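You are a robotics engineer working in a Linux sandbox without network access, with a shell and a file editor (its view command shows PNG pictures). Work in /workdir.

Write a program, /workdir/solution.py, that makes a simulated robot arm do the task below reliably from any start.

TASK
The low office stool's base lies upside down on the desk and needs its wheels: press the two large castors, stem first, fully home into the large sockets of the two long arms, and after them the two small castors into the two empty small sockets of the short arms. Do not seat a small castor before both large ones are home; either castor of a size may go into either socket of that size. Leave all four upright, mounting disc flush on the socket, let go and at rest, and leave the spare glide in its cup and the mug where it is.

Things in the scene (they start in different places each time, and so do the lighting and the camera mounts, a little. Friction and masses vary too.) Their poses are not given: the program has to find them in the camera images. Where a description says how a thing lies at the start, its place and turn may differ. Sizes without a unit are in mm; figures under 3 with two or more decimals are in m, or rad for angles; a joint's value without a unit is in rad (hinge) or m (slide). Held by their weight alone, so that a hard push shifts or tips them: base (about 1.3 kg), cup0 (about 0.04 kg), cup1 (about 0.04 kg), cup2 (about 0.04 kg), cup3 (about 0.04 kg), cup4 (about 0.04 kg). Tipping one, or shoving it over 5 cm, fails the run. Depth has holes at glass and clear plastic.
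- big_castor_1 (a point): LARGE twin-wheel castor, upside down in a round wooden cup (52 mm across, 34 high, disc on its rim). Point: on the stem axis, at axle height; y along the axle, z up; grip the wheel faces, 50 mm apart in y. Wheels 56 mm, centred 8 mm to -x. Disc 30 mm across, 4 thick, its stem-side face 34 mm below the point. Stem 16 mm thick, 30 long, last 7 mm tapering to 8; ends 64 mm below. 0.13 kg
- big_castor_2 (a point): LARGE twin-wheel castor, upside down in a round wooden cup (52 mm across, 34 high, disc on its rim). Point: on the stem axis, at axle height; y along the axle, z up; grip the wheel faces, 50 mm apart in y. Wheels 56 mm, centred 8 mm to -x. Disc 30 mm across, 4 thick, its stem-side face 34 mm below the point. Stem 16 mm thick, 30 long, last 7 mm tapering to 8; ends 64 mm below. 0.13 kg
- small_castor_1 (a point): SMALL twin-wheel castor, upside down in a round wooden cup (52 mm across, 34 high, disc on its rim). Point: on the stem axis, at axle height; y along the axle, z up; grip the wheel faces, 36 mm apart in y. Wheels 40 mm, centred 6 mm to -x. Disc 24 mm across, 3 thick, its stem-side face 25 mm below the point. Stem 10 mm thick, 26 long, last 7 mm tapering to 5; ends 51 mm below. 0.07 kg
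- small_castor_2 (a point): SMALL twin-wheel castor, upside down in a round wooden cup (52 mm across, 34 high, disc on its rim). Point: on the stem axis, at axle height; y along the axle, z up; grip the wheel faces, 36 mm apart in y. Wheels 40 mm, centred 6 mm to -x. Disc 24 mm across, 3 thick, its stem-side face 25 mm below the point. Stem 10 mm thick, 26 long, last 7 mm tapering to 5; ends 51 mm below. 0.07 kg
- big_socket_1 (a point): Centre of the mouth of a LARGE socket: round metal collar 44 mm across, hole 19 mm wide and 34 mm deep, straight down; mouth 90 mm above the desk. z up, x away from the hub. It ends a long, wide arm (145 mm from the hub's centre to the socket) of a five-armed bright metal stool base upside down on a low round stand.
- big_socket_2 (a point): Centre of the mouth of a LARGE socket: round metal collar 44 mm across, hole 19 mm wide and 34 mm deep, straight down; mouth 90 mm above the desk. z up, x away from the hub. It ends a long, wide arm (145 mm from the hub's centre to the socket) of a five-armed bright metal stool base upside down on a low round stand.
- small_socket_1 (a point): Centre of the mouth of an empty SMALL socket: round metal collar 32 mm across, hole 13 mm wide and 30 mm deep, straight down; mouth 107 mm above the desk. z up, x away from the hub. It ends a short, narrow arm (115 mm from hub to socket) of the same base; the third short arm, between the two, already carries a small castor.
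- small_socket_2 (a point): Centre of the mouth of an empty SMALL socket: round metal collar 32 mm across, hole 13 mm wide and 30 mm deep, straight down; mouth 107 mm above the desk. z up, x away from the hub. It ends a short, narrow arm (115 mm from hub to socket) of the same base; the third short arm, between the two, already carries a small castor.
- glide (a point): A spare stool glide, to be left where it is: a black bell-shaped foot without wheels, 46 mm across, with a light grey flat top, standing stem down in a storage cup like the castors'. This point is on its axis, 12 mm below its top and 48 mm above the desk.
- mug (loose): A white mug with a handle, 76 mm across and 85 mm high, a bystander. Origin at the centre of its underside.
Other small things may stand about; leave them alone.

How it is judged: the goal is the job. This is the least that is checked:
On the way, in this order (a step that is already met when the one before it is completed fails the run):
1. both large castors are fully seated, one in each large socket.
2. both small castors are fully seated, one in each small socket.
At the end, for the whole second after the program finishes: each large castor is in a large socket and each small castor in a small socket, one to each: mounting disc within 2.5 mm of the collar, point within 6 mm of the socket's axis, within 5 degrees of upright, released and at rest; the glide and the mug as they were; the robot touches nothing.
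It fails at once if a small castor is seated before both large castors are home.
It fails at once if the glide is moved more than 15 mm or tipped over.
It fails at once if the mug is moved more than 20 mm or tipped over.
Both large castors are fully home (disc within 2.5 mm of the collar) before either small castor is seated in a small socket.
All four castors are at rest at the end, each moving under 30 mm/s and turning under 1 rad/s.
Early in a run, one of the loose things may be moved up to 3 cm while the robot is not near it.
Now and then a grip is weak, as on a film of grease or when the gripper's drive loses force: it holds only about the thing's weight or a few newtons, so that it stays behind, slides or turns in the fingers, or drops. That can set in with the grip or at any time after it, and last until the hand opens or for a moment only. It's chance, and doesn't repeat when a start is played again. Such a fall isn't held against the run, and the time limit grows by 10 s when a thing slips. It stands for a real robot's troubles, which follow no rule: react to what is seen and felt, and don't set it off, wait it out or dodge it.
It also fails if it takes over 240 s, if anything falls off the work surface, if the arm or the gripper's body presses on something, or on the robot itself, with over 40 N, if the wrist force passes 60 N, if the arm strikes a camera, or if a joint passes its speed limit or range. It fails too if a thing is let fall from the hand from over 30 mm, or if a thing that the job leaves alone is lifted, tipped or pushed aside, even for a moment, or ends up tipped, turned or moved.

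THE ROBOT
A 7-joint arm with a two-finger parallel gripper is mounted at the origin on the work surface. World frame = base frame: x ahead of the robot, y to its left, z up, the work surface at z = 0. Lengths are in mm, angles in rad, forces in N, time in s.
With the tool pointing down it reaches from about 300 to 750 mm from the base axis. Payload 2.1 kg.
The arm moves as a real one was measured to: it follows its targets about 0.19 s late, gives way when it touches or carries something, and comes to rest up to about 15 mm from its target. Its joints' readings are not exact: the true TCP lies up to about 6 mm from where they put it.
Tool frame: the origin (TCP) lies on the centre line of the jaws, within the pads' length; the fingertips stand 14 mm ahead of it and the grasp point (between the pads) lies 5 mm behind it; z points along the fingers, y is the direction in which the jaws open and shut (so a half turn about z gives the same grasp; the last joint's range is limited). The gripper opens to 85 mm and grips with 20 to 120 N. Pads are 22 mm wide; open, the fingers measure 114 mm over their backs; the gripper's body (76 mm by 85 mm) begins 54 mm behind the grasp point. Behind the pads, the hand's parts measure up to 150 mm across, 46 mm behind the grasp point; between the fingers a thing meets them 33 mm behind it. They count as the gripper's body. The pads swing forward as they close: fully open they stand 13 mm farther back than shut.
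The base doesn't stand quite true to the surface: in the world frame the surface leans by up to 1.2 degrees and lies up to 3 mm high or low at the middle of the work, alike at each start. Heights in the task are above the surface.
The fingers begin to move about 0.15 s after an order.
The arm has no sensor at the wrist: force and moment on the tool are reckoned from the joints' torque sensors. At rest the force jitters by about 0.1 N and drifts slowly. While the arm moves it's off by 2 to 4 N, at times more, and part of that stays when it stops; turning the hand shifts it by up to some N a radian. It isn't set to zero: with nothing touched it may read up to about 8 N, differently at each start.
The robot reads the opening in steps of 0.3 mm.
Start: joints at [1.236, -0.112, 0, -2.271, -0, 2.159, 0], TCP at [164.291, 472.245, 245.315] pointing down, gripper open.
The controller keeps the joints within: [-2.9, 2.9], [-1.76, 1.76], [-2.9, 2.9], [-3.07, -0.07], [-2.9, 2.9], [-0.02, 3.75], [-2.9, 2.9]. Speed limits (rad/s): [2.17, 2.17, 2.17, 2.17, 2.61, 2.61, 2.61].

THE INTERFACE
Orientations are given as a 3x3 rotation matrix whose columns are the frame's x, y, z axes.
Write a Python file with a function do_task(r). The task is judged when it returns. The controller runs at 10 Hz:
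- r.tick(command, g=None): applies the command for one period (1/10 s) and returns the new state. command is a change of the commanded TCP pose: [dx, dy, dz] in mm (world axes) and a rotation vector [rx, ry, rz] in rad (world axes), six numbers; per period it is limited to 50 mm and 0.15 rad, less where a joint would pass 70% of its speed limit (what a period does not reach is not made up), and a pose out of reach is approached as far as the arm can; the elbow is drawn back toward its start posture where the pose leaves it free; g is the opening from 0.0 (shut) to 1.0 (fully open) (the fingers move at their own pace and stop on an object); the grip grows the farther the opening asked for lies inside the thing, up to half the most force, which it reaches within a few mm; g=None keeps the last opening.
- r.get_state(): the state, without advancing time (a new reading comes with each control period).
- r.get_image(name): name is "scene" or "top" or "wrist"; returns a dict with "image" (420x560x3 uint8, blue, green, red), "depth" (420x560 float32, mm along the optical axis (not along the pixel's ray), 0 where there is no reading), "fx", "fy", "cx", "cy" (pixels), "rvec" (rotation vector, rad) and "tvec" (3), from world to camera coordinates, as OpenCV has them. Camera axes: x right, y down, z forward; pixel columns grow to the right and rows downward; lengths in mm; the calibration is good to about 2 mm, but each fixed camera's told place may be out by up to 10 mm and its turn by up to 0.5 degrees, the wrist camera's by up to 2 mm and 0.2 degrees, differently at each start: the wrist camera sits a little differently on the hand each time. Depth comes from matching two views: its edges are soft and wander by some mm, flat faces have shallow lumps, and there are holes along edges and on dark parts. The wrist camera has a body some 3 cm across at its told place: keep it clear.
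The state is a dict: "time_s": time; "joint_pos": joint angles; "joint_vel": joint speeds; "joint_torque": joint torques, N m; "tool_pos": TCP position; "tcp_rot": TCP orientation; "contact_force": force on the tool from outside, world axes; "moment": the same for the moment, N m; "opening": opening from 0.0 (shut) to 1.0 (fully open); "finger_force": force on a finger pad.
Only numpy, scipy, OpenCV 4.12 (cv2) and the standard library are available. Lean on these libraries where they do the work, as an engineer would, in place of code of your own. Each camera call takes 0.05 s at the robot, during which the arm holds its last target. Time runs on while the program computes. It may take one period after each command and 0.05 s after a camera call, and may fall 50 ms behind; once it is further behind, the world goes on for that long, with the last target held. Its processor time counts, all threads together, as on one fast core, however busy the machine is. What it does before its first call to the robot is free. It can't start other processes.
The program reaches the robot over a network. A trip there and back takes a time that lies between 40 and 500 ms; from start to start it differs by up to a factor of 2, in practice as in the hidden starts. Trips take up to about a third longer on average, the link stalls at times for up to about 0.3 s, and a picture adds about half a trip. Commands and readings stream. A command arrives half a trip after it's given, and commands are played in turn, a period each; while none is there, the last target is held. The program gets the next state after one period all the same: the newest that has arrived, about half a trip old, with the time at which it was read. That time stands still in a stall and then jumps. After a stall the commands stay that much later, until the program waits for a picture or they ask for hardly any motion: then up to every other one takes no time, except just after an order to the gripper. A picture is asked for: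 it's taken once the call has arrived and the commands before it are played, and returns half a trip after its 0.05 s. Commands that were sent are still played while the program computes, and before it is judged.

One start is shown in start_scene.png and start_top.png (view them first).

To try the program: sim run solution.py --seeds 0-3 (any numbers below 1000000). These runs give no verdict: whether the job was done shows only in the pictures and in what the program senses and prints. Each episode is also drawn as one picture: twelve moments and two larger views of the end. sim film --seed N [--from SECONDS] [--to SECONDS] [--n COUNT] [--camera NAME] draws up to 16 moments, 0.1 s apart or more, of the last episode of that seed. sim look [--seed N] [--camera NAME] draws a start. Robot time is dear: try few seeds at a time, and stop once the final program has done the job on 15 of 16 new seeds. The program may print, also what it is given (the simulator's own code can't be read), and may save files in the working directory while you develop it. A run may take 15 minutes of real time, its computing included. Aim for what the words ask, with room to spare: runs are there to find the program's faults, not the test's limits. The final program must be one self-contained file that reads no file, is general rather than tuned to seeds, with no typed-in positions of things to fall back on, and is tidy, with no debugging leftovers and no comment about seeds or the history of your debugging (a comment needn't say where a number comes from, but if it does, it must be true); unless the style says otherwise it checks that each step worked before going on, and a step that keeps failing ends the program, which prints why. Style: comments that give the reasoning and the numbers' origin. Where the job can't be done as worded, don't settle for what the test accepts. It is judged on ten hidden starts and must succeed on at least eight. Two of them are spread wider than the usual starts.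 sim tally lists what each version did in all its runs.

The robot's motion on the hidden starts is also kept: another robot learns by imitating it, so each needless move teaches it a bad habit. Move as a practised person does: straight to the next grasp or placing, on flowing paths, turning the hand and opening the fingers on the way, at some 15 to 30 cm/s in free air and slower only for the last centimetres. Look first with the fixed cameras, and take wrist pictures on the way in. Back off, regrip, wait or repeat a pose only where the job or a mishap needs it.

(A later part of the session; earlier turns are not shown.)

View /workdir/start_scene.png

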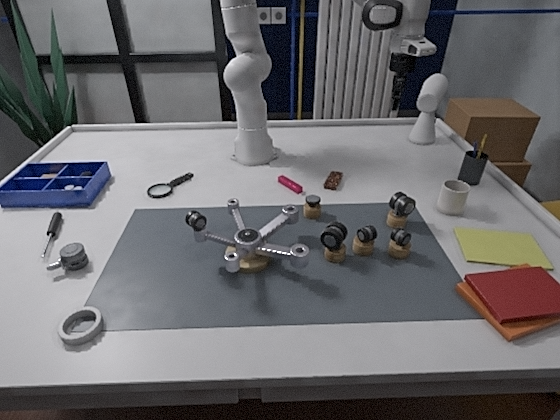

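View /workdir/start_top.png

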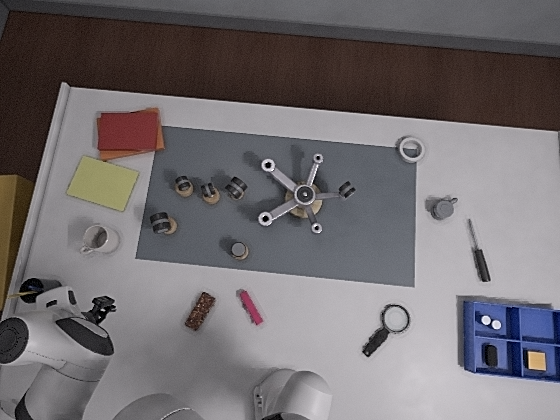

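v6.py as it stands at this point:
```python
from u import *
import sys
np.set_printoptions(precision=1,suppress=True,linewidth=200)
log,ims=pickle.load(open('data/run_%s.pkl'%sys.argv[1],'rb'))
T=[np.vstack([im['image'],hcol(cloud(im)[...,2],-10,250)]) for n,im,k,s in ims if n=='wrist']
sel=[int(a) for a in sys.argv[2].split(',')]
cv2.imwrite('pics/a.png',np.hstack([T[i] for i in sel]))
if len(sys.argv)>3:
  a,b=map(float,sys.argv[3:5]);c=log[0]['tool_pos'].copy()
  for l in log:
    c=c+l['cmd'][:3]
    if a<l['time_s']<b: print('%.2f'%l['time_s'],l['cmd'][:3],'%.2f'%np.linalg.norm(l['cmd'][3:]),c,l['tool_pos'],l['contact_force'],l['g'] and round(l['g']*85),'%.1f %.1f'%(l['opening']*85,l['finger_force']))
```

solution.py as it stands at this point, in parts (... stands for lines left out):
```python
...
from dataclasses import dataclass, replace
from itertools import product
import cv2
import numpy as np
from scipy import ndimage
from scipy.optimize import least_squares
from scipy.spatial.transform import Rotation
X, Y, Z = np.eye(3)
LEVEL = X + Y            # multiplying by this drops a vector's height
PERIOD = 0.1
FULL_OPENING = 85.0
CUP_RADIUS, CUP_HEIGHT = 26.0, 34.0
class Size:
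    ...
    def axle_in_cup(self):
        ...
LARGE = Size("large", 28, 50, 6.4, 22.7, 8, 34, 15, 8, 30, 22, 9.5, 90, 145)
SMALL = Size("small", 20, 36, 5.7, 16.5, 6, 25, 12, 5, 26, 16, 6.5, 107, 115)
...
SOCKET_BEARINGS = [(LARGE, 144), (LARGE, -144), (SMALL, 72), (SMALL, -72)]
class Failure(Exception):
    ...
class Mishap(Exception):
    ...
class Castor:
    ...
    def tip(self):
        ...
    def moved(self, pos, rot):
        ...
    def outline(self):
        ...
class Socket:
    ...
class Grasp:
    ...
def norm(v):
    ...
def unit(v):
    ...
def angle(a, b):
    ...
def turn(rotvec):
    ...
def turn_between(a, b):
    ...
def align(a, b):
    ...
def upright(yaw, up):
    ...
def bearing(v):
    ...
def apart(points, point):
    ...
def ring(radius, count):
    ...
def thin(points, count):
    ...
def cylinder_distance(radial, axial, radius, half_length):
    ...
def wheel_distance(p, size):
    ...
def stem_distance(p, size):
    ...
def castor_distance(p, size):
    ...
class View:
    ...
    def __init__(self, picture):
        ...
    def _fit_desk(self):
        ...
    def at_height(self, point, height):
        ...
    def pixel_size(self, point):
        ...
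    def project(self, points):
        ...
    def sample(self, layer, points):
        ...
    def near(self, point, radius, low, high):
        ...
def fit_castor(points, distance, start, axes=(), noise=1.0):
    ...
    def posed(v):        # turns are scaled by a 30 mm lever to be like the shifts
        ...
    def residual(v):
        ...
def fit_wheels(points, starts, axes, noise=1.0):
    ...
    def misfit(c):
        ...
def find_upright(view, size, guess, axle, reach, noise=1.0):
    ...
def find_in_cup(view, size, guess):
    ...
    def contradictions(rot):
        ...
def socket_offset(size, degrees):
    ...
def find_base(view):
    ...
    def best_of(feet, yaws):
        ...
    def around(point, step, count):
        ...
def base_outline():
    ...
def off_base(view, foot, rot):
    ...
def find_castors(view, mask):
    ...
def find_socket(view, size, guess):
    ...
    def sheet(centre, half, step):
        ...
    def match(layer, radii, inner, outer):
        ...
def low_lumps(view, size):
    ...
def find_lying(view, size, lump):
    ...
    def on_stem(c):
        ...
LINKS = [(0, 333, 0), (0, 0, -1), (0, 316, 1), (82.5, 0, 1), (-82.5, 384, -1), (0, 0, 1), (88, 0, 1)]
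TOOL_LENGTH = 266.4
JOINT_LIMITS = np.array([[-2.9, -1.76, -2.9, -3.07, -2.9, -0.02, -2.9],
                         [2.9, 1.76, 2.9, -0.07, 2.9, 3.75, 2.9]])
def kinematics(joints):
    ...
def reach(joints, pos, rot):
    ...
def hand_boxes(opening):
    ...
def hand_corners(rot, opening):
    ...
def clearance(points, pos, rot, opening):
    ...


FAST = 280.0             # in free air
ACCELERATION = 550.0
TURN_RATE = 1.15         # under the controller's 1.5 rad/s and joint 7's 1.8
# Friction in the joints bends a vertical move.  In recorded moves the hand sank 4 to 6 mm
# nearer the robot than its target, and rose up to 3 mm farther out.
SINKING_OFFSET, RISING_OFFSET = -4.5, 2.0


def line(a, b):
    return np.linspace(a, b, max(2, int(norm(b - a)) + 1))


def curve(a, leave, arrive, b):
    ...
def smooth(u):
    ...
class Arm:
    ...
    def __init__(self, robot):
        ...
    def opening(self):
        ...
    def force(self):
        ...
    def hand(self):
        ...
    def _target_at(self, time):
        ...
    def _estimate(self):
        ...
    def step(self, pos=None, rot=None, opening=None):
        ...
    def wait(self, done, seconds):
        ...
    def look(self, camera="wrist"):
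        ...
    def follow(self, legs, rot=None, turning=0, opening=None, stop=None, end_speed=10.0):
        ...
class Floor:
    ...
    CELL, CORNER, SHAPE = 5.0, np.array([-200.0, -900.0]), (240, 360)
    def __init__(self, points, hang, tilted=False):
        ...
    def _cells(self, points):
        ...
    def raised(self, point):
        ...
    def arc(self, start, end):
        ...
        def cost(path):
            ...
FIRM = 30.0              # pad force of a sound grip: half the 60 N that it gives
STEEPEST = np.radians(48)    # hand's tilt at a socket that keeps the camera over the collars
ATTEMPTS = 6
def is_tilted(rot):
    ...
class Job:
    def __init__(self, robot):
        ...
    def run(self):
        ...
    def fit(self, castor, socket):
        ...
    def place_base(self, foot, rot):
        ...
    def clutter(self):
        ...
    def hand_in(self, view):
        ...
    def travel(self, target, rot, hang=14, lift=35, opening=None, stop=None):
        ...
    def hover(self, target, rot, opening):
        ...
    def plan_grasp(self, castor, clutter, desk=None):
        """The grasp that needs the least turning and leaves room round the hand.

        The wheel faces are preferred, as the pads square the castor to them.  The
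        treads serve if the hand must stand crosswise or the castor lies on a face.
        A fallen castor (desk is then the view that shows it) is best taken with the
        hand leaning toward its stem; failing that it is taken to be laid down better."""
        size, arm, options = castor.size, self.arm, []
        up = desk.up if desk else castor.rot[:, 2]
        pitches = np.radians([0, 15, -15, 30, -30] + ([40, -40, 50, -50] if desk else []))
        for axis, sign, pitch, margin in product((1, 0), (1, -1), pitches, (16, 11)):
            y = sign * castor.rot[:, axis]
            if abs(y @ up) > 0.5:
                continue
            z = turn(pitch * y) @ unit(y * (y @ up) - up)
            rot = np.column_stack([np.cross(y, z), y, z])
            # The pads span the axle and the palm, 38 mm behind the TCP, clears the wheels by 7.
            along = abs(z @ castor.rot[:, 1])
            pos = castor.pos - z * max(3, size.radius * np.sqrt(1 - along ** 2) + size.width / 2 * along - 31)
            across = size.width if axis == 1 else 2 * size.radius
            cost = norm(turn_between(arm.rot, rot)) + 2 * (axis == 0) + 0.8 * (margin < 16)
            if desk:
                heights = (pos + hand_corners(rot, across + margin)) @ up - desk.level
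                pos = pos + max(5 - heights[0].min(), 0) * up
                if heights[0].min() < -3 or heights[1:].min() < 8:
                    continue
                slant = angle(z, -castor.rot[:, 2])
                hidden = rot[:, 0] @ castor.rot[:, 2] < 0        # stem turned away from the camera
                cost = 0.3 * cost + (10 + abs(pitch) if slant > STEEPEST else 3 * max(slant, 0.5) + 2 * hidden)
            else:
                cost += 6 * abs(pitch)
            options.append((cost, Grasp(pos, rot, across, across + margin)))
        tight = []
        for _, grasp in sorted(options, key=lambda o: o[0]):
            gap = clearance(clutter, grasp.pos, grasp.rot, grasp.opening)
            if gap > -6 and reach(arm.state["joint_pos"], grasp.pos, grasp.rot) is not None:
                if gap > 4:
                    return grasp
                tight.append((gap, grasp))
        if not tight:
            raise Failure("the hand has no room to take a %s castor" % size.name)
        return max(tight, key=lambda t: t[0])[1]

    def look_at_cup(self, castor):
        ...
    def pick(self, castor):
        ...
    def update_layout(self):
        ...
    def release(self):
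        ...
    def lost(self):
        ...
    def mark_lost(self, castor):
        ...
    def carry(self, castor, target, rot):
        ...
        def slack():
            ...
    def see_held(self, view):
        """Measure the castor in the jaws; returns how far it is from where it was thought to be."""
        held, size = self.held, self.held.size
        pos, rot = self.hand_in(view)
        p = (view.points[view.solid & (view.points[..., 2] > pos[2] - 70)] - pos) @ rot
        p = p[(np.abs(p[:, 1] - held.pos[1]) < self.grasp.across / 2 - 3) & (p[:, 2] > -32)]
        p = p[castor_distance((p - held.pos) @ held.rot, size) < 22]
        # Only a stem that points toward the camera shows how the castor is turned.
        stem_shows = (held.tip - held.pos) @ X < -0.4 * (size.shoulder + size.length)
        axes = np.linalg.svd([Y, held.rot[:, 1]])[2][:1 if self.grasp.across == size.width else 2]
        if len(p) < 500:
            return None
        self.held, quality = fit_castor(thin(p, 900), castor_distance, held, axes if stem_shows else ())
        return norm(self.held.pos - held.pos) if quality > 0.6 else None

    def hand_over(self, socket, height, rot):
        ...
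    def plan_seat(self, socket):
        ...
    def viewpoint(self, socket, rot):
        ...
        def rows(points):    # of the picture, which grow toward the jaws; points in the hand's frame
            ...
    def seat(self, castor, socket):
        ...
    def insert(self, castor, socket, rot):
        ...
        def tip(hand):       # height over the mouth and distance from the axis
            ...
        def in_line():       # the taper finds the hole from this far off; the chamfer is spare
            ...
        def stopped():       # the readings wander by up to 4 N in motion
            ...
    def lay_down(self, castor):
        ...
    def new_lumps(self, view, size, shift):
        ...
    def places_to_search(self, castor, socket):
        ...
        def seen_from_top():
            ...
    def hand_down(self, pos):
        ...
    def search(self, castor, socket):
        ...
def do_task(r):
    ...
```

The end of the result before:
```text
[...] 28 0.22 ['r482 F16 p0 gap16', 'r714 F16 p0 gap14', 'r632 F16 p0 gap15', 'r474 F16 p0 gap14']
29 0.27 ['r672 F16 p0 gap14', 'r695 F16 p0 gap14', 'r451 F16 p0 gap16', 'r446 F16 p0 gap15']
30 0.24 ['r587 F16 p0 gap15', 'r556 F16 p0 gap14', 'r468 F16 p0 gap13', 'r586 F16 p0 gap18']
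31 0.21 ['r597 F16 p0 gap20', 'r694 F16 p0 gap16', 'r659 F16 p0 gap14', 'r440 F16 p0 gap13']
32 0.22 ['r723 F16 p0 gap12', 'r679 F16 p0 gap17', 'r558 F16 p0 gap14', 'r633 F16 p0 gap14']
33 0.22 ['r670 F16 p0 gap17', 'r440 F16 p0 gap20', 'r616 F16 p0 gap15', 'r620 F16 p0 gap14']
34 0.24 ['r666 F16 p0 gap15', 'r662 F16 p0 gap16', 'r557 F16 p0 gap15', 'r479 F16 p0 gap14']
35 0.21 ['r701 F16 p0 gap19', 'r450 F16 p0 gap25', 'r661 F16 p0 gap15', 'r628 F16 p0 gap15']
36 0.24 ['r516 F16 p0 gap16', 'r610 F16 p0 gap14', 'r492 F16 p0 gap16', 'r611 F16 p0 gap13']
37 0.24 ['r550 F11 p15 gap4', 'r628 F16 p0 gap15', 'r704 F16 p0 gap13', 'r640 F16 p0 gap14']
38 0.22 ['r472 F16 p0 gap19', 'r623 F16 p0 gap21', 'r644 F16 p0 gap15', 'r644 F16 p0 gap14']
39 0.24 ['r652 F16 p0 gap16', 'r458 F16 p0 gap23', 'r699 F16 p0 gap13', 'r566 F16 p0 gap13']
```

```bash
cd /workdir; cat solution.py rec.py > dev.py; sim run dev.py --seeds 3,5,121,122
```

```text
seed 3: ran (53.21 s, 0.38 s of it while the program computed)
  peaks (forces smoothed over 0.04 s; joint_speed as a share of its limit): {'wrist_N': 8.09, 'joint_speed': 0.4}
  printed:
       4.7 base moved [1.6 9.9 1.6]
       6.6 base moved [19.5 -8.   0.1]
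       7.0 grip [-1.   0.   2.9] 50 66 tilt 1 slant 1
       9.9 held [-1.3 -0.8  2.9] tip [ 7.4 -0.8 66.8] moved 0.8
       9.9 base moved [ 5.8 -6.6 -5.2]
       13.4 held [-1.3 -1.3  2.9] tip [ 7.4 -1.3 66.9] moved 0.5
       13.4 insert True at30 [-0.8  4.1] at15 [-1.   3.7] at0 [-1.2  2.8] end [ -1.5   2.3 -18.1] waits 0 lag 0.72 off [-5.6  0.8 -0.3]
     14.1 s: a large castor is home
       19.5 grip [-0.9  0.   2.5] 50 66 tilt 1 slant 1
       22.4 held [-1.8 -0.8  1.8] tip [-8.8 -0.8 65.9] moved 1.4
       25.8 held [-1.9 -0.9  1.9] tip [-8.9 -0.9 66. ] moved 0.2
       25.8 insert True at30 [-1.6  2.2] at15 [-1.7  2.7] at0 [-1.5  2.3] end [ -1.4   2.5 -20.9] waits 0 lag 0.76 off [-5.3 -1.9  0.5]
     26.6 s: a large castor is home
       30.9 grip [-0.4  0.   1.2] 36 52 tilt 1 slant 0
       34.0 held [ 0.2 -1.3  0.9] tip [-6.1 -1.3 51.9] moved 1.5
       34.0 base moved [-8.  -2.3 -1.3]
       38.0 held [ 0.1 -1.3  0.9] tip [-6.2 -1.3 51.9] moved 0.1
       38.0 insert True at30 [-2.2  2.7] at15 [-2.3  3. ] at0 [-0.5  2.2] end [ -0.5   1.9 -13.2] waits 9 lag 0.70 off [-7.9  1.  -1.1]
     38.7 s: a small castor is home
       43.9 grip [ 1.9 -0.   2. ] 36 52 tilt 1 slant 0
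       46.8 held [ 3.2 -1.2  1.2] tip [ 9.  -1.2 52.2] moved 2.0
       46.8 base moved [ 4.3  3.2 -0.1]
       50.0 held [ 3.1 -1.   1.3] tip [ 8.8 -1.  52.4] moved 0.3
       50.0 insert True at30 [-0.9 -2.3] at15 [-1.  -3.2] at0 [-0.3 -2.9] end [ -0.8  -1.1 -13.3] waits 1 lag 0.71 off [-6.2  2.9 -0.1]
     50.7 s: a small castor is home
    tag 76388
seed 5: ran (46.92 s, 0.6 s of it while the program computed)
  peaks (forces smoothed over 0.04 s; joint_speed as a share of its limit): {'wrist_N': 6.23, 'joint_speed': 0.52}
  printed:
       4.0 base moved [0.4 1.9 4.7]
       6.1 base moved [-24.8  11.6  -0.1]
       6.5 grip [-0.8  0.   2.8] 50 61 tilt 15 slant 14
       9.4 held [-0.7 -1.5  3. ] tip [-24.3  -1.5  63. ] moved 1.5
       9.4 base moved [ 4.  -6.5 -1.2]
       12.6 held [-0.2 -1.5  1.8] tip [-23.9  -1.5  61.8] moved 1.3
       12.6 insert True at30 [-1.8 -0.1] at15 [-0.7 -0.6] at0 [ 0.6 -0.3] end [  0.8   0.6 -22.8] waits 0 lag 0.60 off [-9.   0.3 -0. ]
     13.2 s: a large castor is home
       17.6 grip [ 0.7 -0.   2. ] 50 66 tilt 1 slant 0
       20.1 held [ 1.7 -1.5  1.5] tip [ 9.2 -1.5 65.6] moved 1.9
       23.1 held [ 1.7 -1.6  1.6] tip [ 9.1 -1.6 65.7] moved 0.1
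       23.1 insert True at30 [-1.7  2.3] at15 [-1.7  1.5] at0 [-0.7  0.3] end [ -0.6   1.  -24.6] waits 0 lag 0.58 off [-7.2 -0.2  0.3]
     23.6 s: a large castor is home
       27.5 grip [ 1.  -0.   1.6] 36 52 tilt 1 slant 1
       30.1 held [ 1.9 -1.5  1.3] tip [-3.4 -1.5 52.4] moved 1.8
       33.0 held [ 1.7 -1.6  1.4] tip [-3.5 -1.6 52.5] moved 0.2
       33.0 insert True at30 [0.7 0.4] at15 [ 0.7 -1. ] at0 [ 0.5 -2.1] end [  0.3  -1.6 -17.3] waits 0 lag 0.60 off [-6.7  4.3  0.2]
     33.5 s: a small castor is home
       38.4 grip [4.1 0.  1.7] 36 52 tilt 1 slant 0
       41.1 held [ 5.7 -1.4  1.2] tip [-0.1 -1.4 52.3] moved 2.1
       43.9 held [ 5.4 -1.6  1.3] tip [-0.3 -1.6 52.3] moved 0.4
       43.9 insert True at30 [2.  1.9] at15 [2.  1.1] at0 [1.1 0.2] end [  0.3   0.5 -20.7] waits 0 lag 0.66 off [-7.4 -1.   0.4]
     44.5 s: a small castor is home
    tag 120817
seed 121: ran (44.83 s, 0.38 s of it while the program computed)
  peaks (forces smoothed over 0.04 s; joint_speed as a share of its limit): {'wrist_N': 6.68, 'joint_speed': 0.45}
  printed:
       4.1 base moved [11.1 12.3  5.7]
       5.6 base moved [ 1.1 14.3 -0.3]
       6.1 grip [ 4.  -0.   2.5] 50 66 tilt 1 slant 1
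       8.1 held [ 4.3 -1.6  2.7] tip [-2.7 -1.6 66.9] moved 1.7
       8.1 base moved [ 8.5 -5.1 -2.9]
       11.2 held [ 4.1 -1.9  2.8] tip [-2.9 -1.9 66.9] moved 0.3
       11.2 insert True at30 [2.3 1.5] at15 [0.9 0.3] at0 [-0.  0.] end [ -0.6   0.4 -25.7] waits 0 lag 0.52 off [-6.5  2.7 -0.4]
     11.7 s: a large castor is home
       16.4 grip [-1.2  0.   2.4] 50 66 tilt 1 slant 0
       18.9 held [-2.6 -2.2  2.1] tip [ 5.8 -2.2 66.1] moved 2.6
       21.9 held [-2.7 -1.9  0.8] tip [ 5.6 -1.9 64.7] moved 1.4
       21.9 insert True at30 [0.1 0.4] at15 [-0.2  1.2] at0 [-0.3  1.2] end [ -0.3   1.9 -26. ] waits 0 lag 0.53 off [-6.7 -3.3  0.1]
     22.4 s: a large castor is home
       25.9 grip [ 1.1 -0.   1.1] 40 56 tilt 1 slant 1
       28.6 held [ 0.1 -2.1  2. ] tip [-0.6 -9.2 52.8] moved 2.5
       31.4 held [ 0.  -2.1  1.9] tip [-0.6 -9.2 52.8] moved 0.1
       31.4 insert True at30 [0.7 0.2] at15 [0.2 0.6] at0 [0.1 0.9] end [ -0.4   1.4 -21.7] waits 0 lag 0.56 off [-6.8  0.7 -0.4]
     31.9 s: a small castor is home
       36.4 grip [-2.6 -0.   0.9] 36 52 tilt 1 slant 1
       39.2 held [-2.3 -1.9  1.1] tip [ 3.  -1.9 52.2] moved 1.9
       42.0 held [-2.5 -1.9  1. ] tip [ 2.9 -1.9 52.1] moved 0.1
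       42.0 insert True at30 [-0.2  1.7] at15 [-0.2  1. ] at0 [-0.1  1.1] end [ -1.    1.7 -20. ] waits 0 lag 0.53 off [-6.4 -2.  -0.1]
     42.5 s: a small castor is home
    tag 76800
seed 122: ran (44.41 s, 0.42 s of it while the program computed)
  peaks (forces smoothed over 0.04 s; joint_speed as a share of its limit): {'wrist_N': 6.22, 'joint_speed': 0.39}
  printed:
       3.8 base moved [14.4  4.6  4.6]
       5.7 grip [-2.1  0.   3.6] 50 66 tilt 1 slant 1
       8.4 held [-1.7 -1.1  4. ] tip [-10.4  -1.1  67.9] moved 1.3
       8.4 base moved [ 4.8 19.1 -5.3]
       11.4 held [-1.7 -1.2  3.9] tip [-10.4  -1.2  67.8] moved 0.0
       11.4 insert True at30 [1.2 1.5] at15 [0.6 0.4] at0 [0.1 0.4] end [ -1.    1.2 -28.2] waits 0 lag 0.51 off [-8.4  4.   0.2]
     11.9 s: a large castor is home
       16.4 grip [ 1.6 -0.   1.5] 50 66 tilt 1 slant 0
       19.1 held [ 2.6 -1.2  1.9] tip [10.5 -1.2 65.9] moved 1.6
       19.1 base moved [2.  3.8 1.6]
       22.1 held [ 2.6 -1.3  1.9] tip [10.4 -1.3 65.9] moved 0.2
       22.1 insert True at30 [0.1 3.8] at15 [0.  3.2] at0 [-0.   2.2] end [ -1.    2.7 -26.9] waits 0 lag 0.51 off [-7.9  0.   0.1]
     22.6 s: a large castor is home
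       26.2 grip [ 1.1 -0.   2.5] 40 56 tilt 1 slant 1
       28.5 held [ 2.4 -1.4  2.5] tip [ 1.2  5.3 53.4] moved 1.9
       28.5 base moved [-1.2 -6.1 -3.3]
       31.3 held [ 2.4 -1.4  2.6] tip [ 1.3  5.3 53.5] moved 0.0
       31.3 insert True at30 [-1.5  1.5] at15 [-1.1 -0.7] at0 [-0.4 -1.3] end [ -0.5  -0.8 -22.6] waits 0 lag 0.50 off [-6.7  3.4  0.2]
     31.8 s: a small castor is home
       36.1 grip [-2.8  0.   2.1] 36 52 tilt 16 slant 14
       38.4 held [ 0.6 -1.4  1.9] tip [18.7 -1.4 50. ] moved 3.7
       38.4 base moved [-3.   7.   2.7]
       41.6 held [ 0.4 -1.4  2. ] tip [18.5 -1.4 50. ] moved 0.2
       41.6 insert True at30 [-2.8  2.4] at15 [-0.3  2.8] at0 [1.5 0.7] end [ -0.3   0.3 -22.1] waits 3 lag 0.54 off [-9.   1.5  0.2]
     42.1 s: a small castor is home
    tag 90635
seed 3 drawn, picture: /workdir/pics/film_53_3.png
seed 5 drawn, picture: /workdir/pics/film_53_5.png
seed 121 drawn, picture: /workdir/pics/film_53_121.png
seed 122 drawn, picture: /workdir/pics/film_53_122.png
4 run
```

```bash
cd /workdir; python3 - <<'E'
s=open('solution.py').read()
s=s.replace('''        p = (view.points[view.solid & (view.points[..., 2] > pos[2] - 70)] - pos) @ rot
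''','''        p = (view.points[view.solid & (view.height > size.mouth + 6)] - pos) @ rot
''').replace("SINKING_OFFSET, RISING_OFFSET = -4.5, 2.0","SINKING_OFFSET, RISING_OFFSET = -5.5, 1.5").replace("if gap > 4:","if gap > 3:")
open('solution.py','w').write(s)
E
cat > drop.py <<'E'

_carry=Job.carry; _dropped=set(); _g=np.random.default_rng()
def _carry2(s,castor,target,rot):
    if id(castor) in _dropped: return _carry(s,castor,target,rot)
    _dropped.add(id(castor)); st=s.arm.step; start=s.arm.pos; far=_g.uniform(.03,.85)*norm((target-start)[:2]); n=[0]
    def step(pos=None,rot=None,opening=None):
        if n[0] or apart(s.arm.pos,start)>far:
            n[0]+=1
            if n[0]==1: opening=s.grasp.across+6; _p(s,'DROP at',s.arm.pos)
            if n[0]==3: opening=s.grasp.across-10
        st(pos,rot,opening)
    s.arm.step=step
    try: return _carry(s,castor,target,rot)
    finally: del s.arm.step
Job.carry=_carry2
_fl=find_lying
def find_lying(view,size,lump):
    c=_fl(view,size,lump); print('      lump',lump,c and (c.pos,'stem',-10*c.rot[:,2],'axle',10*c.rot[:,1])); return c
E
cat solution.py rec.py drop.py > devd.py; sim run devd.py --seeds 0,4
```

```text
seed 0: ran (18.35 s, 1.23 s of it while the program computed)
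  peaks (forces smoothed over 0.04 s; joint_speed as a share of its limit): {'wrist_N': 4.81, 'joint_speed': 0.36}
  printed:
       4.3 base moved [-2.3  2.5  4. ]
       5.9 base moved [  3.6 -18.4   0.4]
       6.2 grip [-1.8 -0.   3. ] 50 66 tilt 1 slant 0
       7.4 DROP at [617.4  79.1 223.5]
      8.4 s: the castor slipped out of the fingers
          lump [595.6 -58.9  57.6] (array([595.9, -57.6,  31.6]), 'stem', array([ 7.5,  4.6, -4.7]), 'axle', array([-5.4,  8.4, -0.2]))
       16.3 grip [ 0.6 -0.   4.9] 50 66 tilt 30 slant 92
    Stopped: there is no free place to lay a castor down
    tag 78351
seed 4: ran (66.66 s, 1.87 s of it while the program computed)
  peaks (forces smoothed over 0.04 s; joint_speed as a share of its limit): {'wrist_N': 11.49, 'joint_speed': 0.32}
  printed:
       3.9 base moved [8.1 2.  9.7]
       5.5 base moved [ 17.7 -10.2  -0.1]
      8.1 s: no firm grip on the castor
       11.5 grip [ 0.4 -0.   4.7] 50 66 tilt 1 slant 0
       12.1 DROP at [486.5 176.1 151.1]
     13.2 s: the castor slipped out of the fingers
          lump [509.7  92.7  48.8] None
          lump [477.2 118.9  52.2] (array([472.9, 124.4,  26.9]), 'stem', array([ 7.9, -6. ,  1.4]), 'axle', array([ 6.,  8., -0.]))
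       22.1 grip [ 2.4 -0.   1.7] 50 66 tilt 51 slant 48
       29.1 held [ 5.3 -1.2 -0.5] tip [-46.5  -1.2  37.9] moved 3.8
       29.1 base moved [ 0.7 -4.6 -4.3]
       32.5 held [ 5.2 -1.  -0.4] tip [-57.3  -1.  -16.2] moved 0.2
       32.5 insert False at30 [-1.5  5. ] at15 [0.3 2.7] at0 [1.4 1.3] end [  1.3   1.4 -19.3] waits 2 lag 0.65 off [-7.7  3.9 -0.5]
     32.5 s: the stem did not go in
       34.2 held [ 5.3 -1.3 -0.4] tip [-59.1  -1.3   3.3] moved 0.3
       34.2 base moved [ 3.3 -2.2  0.9]
       38.5 held [ 5.2 -0.9 -0.4] tip [-58.7  -0.9   7.7] moved 0.4
       39.3 held [ 5.2 -1.1 -0.5] tip [-57.   -1.1  16.4] moved 0.2
       39.3 insert False at30 [-3.5 -1.9] at15 [-3.   2.5] at0 [-3.   3.7] end [ -0.4  12.8 -21.5] waits 0 lag 0.65 off [-5.9  0.6  2.8]
     39.3 s: the stem did not go in
     44.3 s: the castor would not go in and was laid down to be taken afresh
          lump [ 480.  -386.3   59.6] (array([ 482. , -385. ,   33.6]), 'stem', array([-4.3, -7.7, -4.8]), 'axle', array([ 8.7, -5. ,  0.1]))
       50.5 base moved [-5.4  2.6  3.2]
       50.9 grip [ 0.5 -0.  -0.4] 50 66 tilt 16 slant 46
       54.7 held [ 2.6 -1.2 -1.5] tip [-49.   -1.2  37.2] moved 2.7
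       54.7 base moved [ 2.2 -5.1 -3.7]
       57.9 held [ 2.6 -1.7 -1.3] tip [-61.   -1.7 -12. ] moved 0.5
       57.9 insert False at30 [-1.8  1.8] at15 [-1.6  1.3] at0 [-1.3  0.8] end [ -0.6   1.3 -23.1] waits 0 lag 0.67 off [-8.2 -0.5  0.7]
     57.9 s: the stem did not go in
       59.5 held [ 2.5 -1.2 -1.3] tip [-62.   -1.2   0.4] moved 0.5
       59.5 base moved [ 4.5 -2.   0.4]
       63.8 held [ 2.5 -1.2 -1.4] tip [-62.   -1.2  -0.6] moved 0.1
       64.5 held [ 2.5 -1.4 -1.4] tip [-61.9  -1.4   1. ] moved 0.2
       64.5 insert False at30 [-0.5 -0.7] at15 [-0.6  3.7] at0 [-1.5  3.7] end [  0.8   7.4 -22.5] waits 0 lag 0.67 off [-7.6  0.4  3.6]
     64.5 s: the stem did not go in
    Stopped: there is no free place to lay a castor down
    tag 41927
seed 0 drawn, picture: /workdir/pics/film_55_0.png
seed 4 drawn, picture: /workdir/pics/film_55_4.png
2 run
```

```bash
cd /workdir; python3 v6.py 41927 3,4,5,6; cp pics/a.png pics/b.png;  python3 v6.py 41927 2 5 8.5; python3 v6.py 78351 2
```

View /workdir/pics/b.png

View /workdir/pics/a.png

View /workdir/pics/film_55_4.png

```text
5.72 [0. 0. 0.] 0.00 [491.2 201.5  69.8] [485.9 199.   70. ] [-3.5  0.2 -1.4] None 49.3 62.5
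5.82 [0. 0. 0.] 0.00 [491.2 201.5  69.8] [485.9 199.   70. ] [-3.5  0.1 -2.3] None 49.6 23.9
5.92 [0. 0. 0.] 0.00 [491.2 201.5  69.8] [485.9 199.1  69.9] [-3.7  0.1 -2.3] None 49.6 20.3
6.03 [0. 0. 0.] 0.00 [491.2 201.5  69.8] [485.9 199.1  70. ] [-3.7  0.  -2.4] None 49.6 20.2
6.12 [0. 0. 0.] 0.00 [491.2 201.5  69.8] [485.8 199.2  69.9] [-3.5 -0.2 -1.9] None 49.6 20.2
6.20 [0. 0. 0.] 0.00 [491.2 201.5  69.8] [485.8 199.3  69.9] [-3.5 -0.3 -0.6] None 49.6 20.2
6.30 [0. 0. 0.] 0.00 [491.2 201.5  69.8] [485.8 199.5  69.8] [-3.7 -0.9  0.1] None 49.6 20.2
6.42 [0. 0. 0.] 0.00 [491.2 201.5  69.8] [485.8 199.7  69.7] [-3.8 -1.9  0.9] None 49.6 20.2
6.51 [0. 0. 0.] 0.00 [491.2 201.5  69.8] [485.8 199.8  69.5] [-3.8 -1.8  0.7] None 49.6 20.2
6.62 [0. 0. 0.] 0.00 [491.2 201.5  69.8] [485.9 200.   69.5] [-3.8 -1.9  1.3] None 49.6 20.2
6.72 [0. 0. 0.] 0.00 [491.2 201.5  69.8] [485.9 200.1  69.4] [-3.1 -2.2  0.6] None 49.6 20.2
6.79 [0. 0. 0.] 0.00 [491.2 201.5  69.8] [485.9 200.3  69.3] [-2.9 -2.2  0.9] None 49.6 20.2
6.91 [0. 0. 0.] 0.00 [491.2 201.5  69.8] [485.9 200.5  69.2] [-2.3 -2.2  0.6] None 49.6 20.2
6.98 [0. 0. 0.] 0.00 [491.2 201.5  69.8] [486.  200.6  69.1] [-2.2 -2.6  0.4] None 49.6 20.2
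7.03 [0. 0. 0.] 0.00 [491.2 201.5  69.8] [486.  200.7  69.1] [-2.8 -2.4  0.7] None 49.6 20.2
7.20 [0. 0. 0.] 0.00 [491.2 201.5  69.8] [486.  200.8  69. ] [-2.2 -2.4  0.8] None 49.6 20.2
7.32 [0. 0. 0.] 0.00 [491.2 201.5  69.8] [486.  200.9  69. ] [-2.  -2.1  1.2] None 49.6 20.2
7.38 [0. 0. 0.] 0.00 [491.2 201.5  69.8] [486.  200.9  68.9] [-1.9 -1.6  1.1] None 49.6 20.2
7.51 [0. 0. 0.] 0.00 [491.2 201.5  69.8] [486.  201.   68.9] [-2.5 -1.5  0.5] 66 49.6 20.2
7.62 [0. 0. 0.] 0.00 [491.2 201.5  69.8] [486.1 201.   68.8] [-2.6 -1.6  0.3] None 49.6 20.2
7.67 [0. 0. 0.] 0.00 [491.2 201.5  69.8] [486.1 201.   68.8] [-2.9 -1.6 -0. ] None 49.6 20.2
7.79 [0. 0. 0.] 0.00 [491.2 201.5  69.8] [486.1 201.1  68.7] [-2.4 -1.3 -0.2] None 49.6 20.2
7.88 [0. 0. 0.] 0.00 [491.2 201.5  69.8] [486.1 201.1  68.7] [-1.9 -1.2 -0.2] None 49.6 20.2
7.97 [0. 0. 0.] 0.00 [491.2 201.5  69.8] [486.1 201.1  68.7] [-2.3 -0.9 -0.2] None 49.6 20.2
8.11 [0. 0. 0.] 0.00 [491.2 201.5  69.8] [486.  201.2  68.6] [-2.3 -0.5 -2. ] None 65.4 0.0
8.19 [-2.4 -1.   5.5] 0.00 [488.9 200.6  75.3] [486.  201.2  68.5] [-1.7  0.  -2. ] None 66.0 0.0
8.32 [-4.2 -2.3 11.6] 0.00 [484.7 198.2  86.9] [485.9 201.2  68.4] [-2.1  0.4 -2. ] None 66.0 0.0
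8.42 [-0.  -0.5 14.6] 0.00 [484.7 197.8 101.5] [485.9 201.2  68.4] [-1.8  0.4 -1.8] None 66.0 0.0
```

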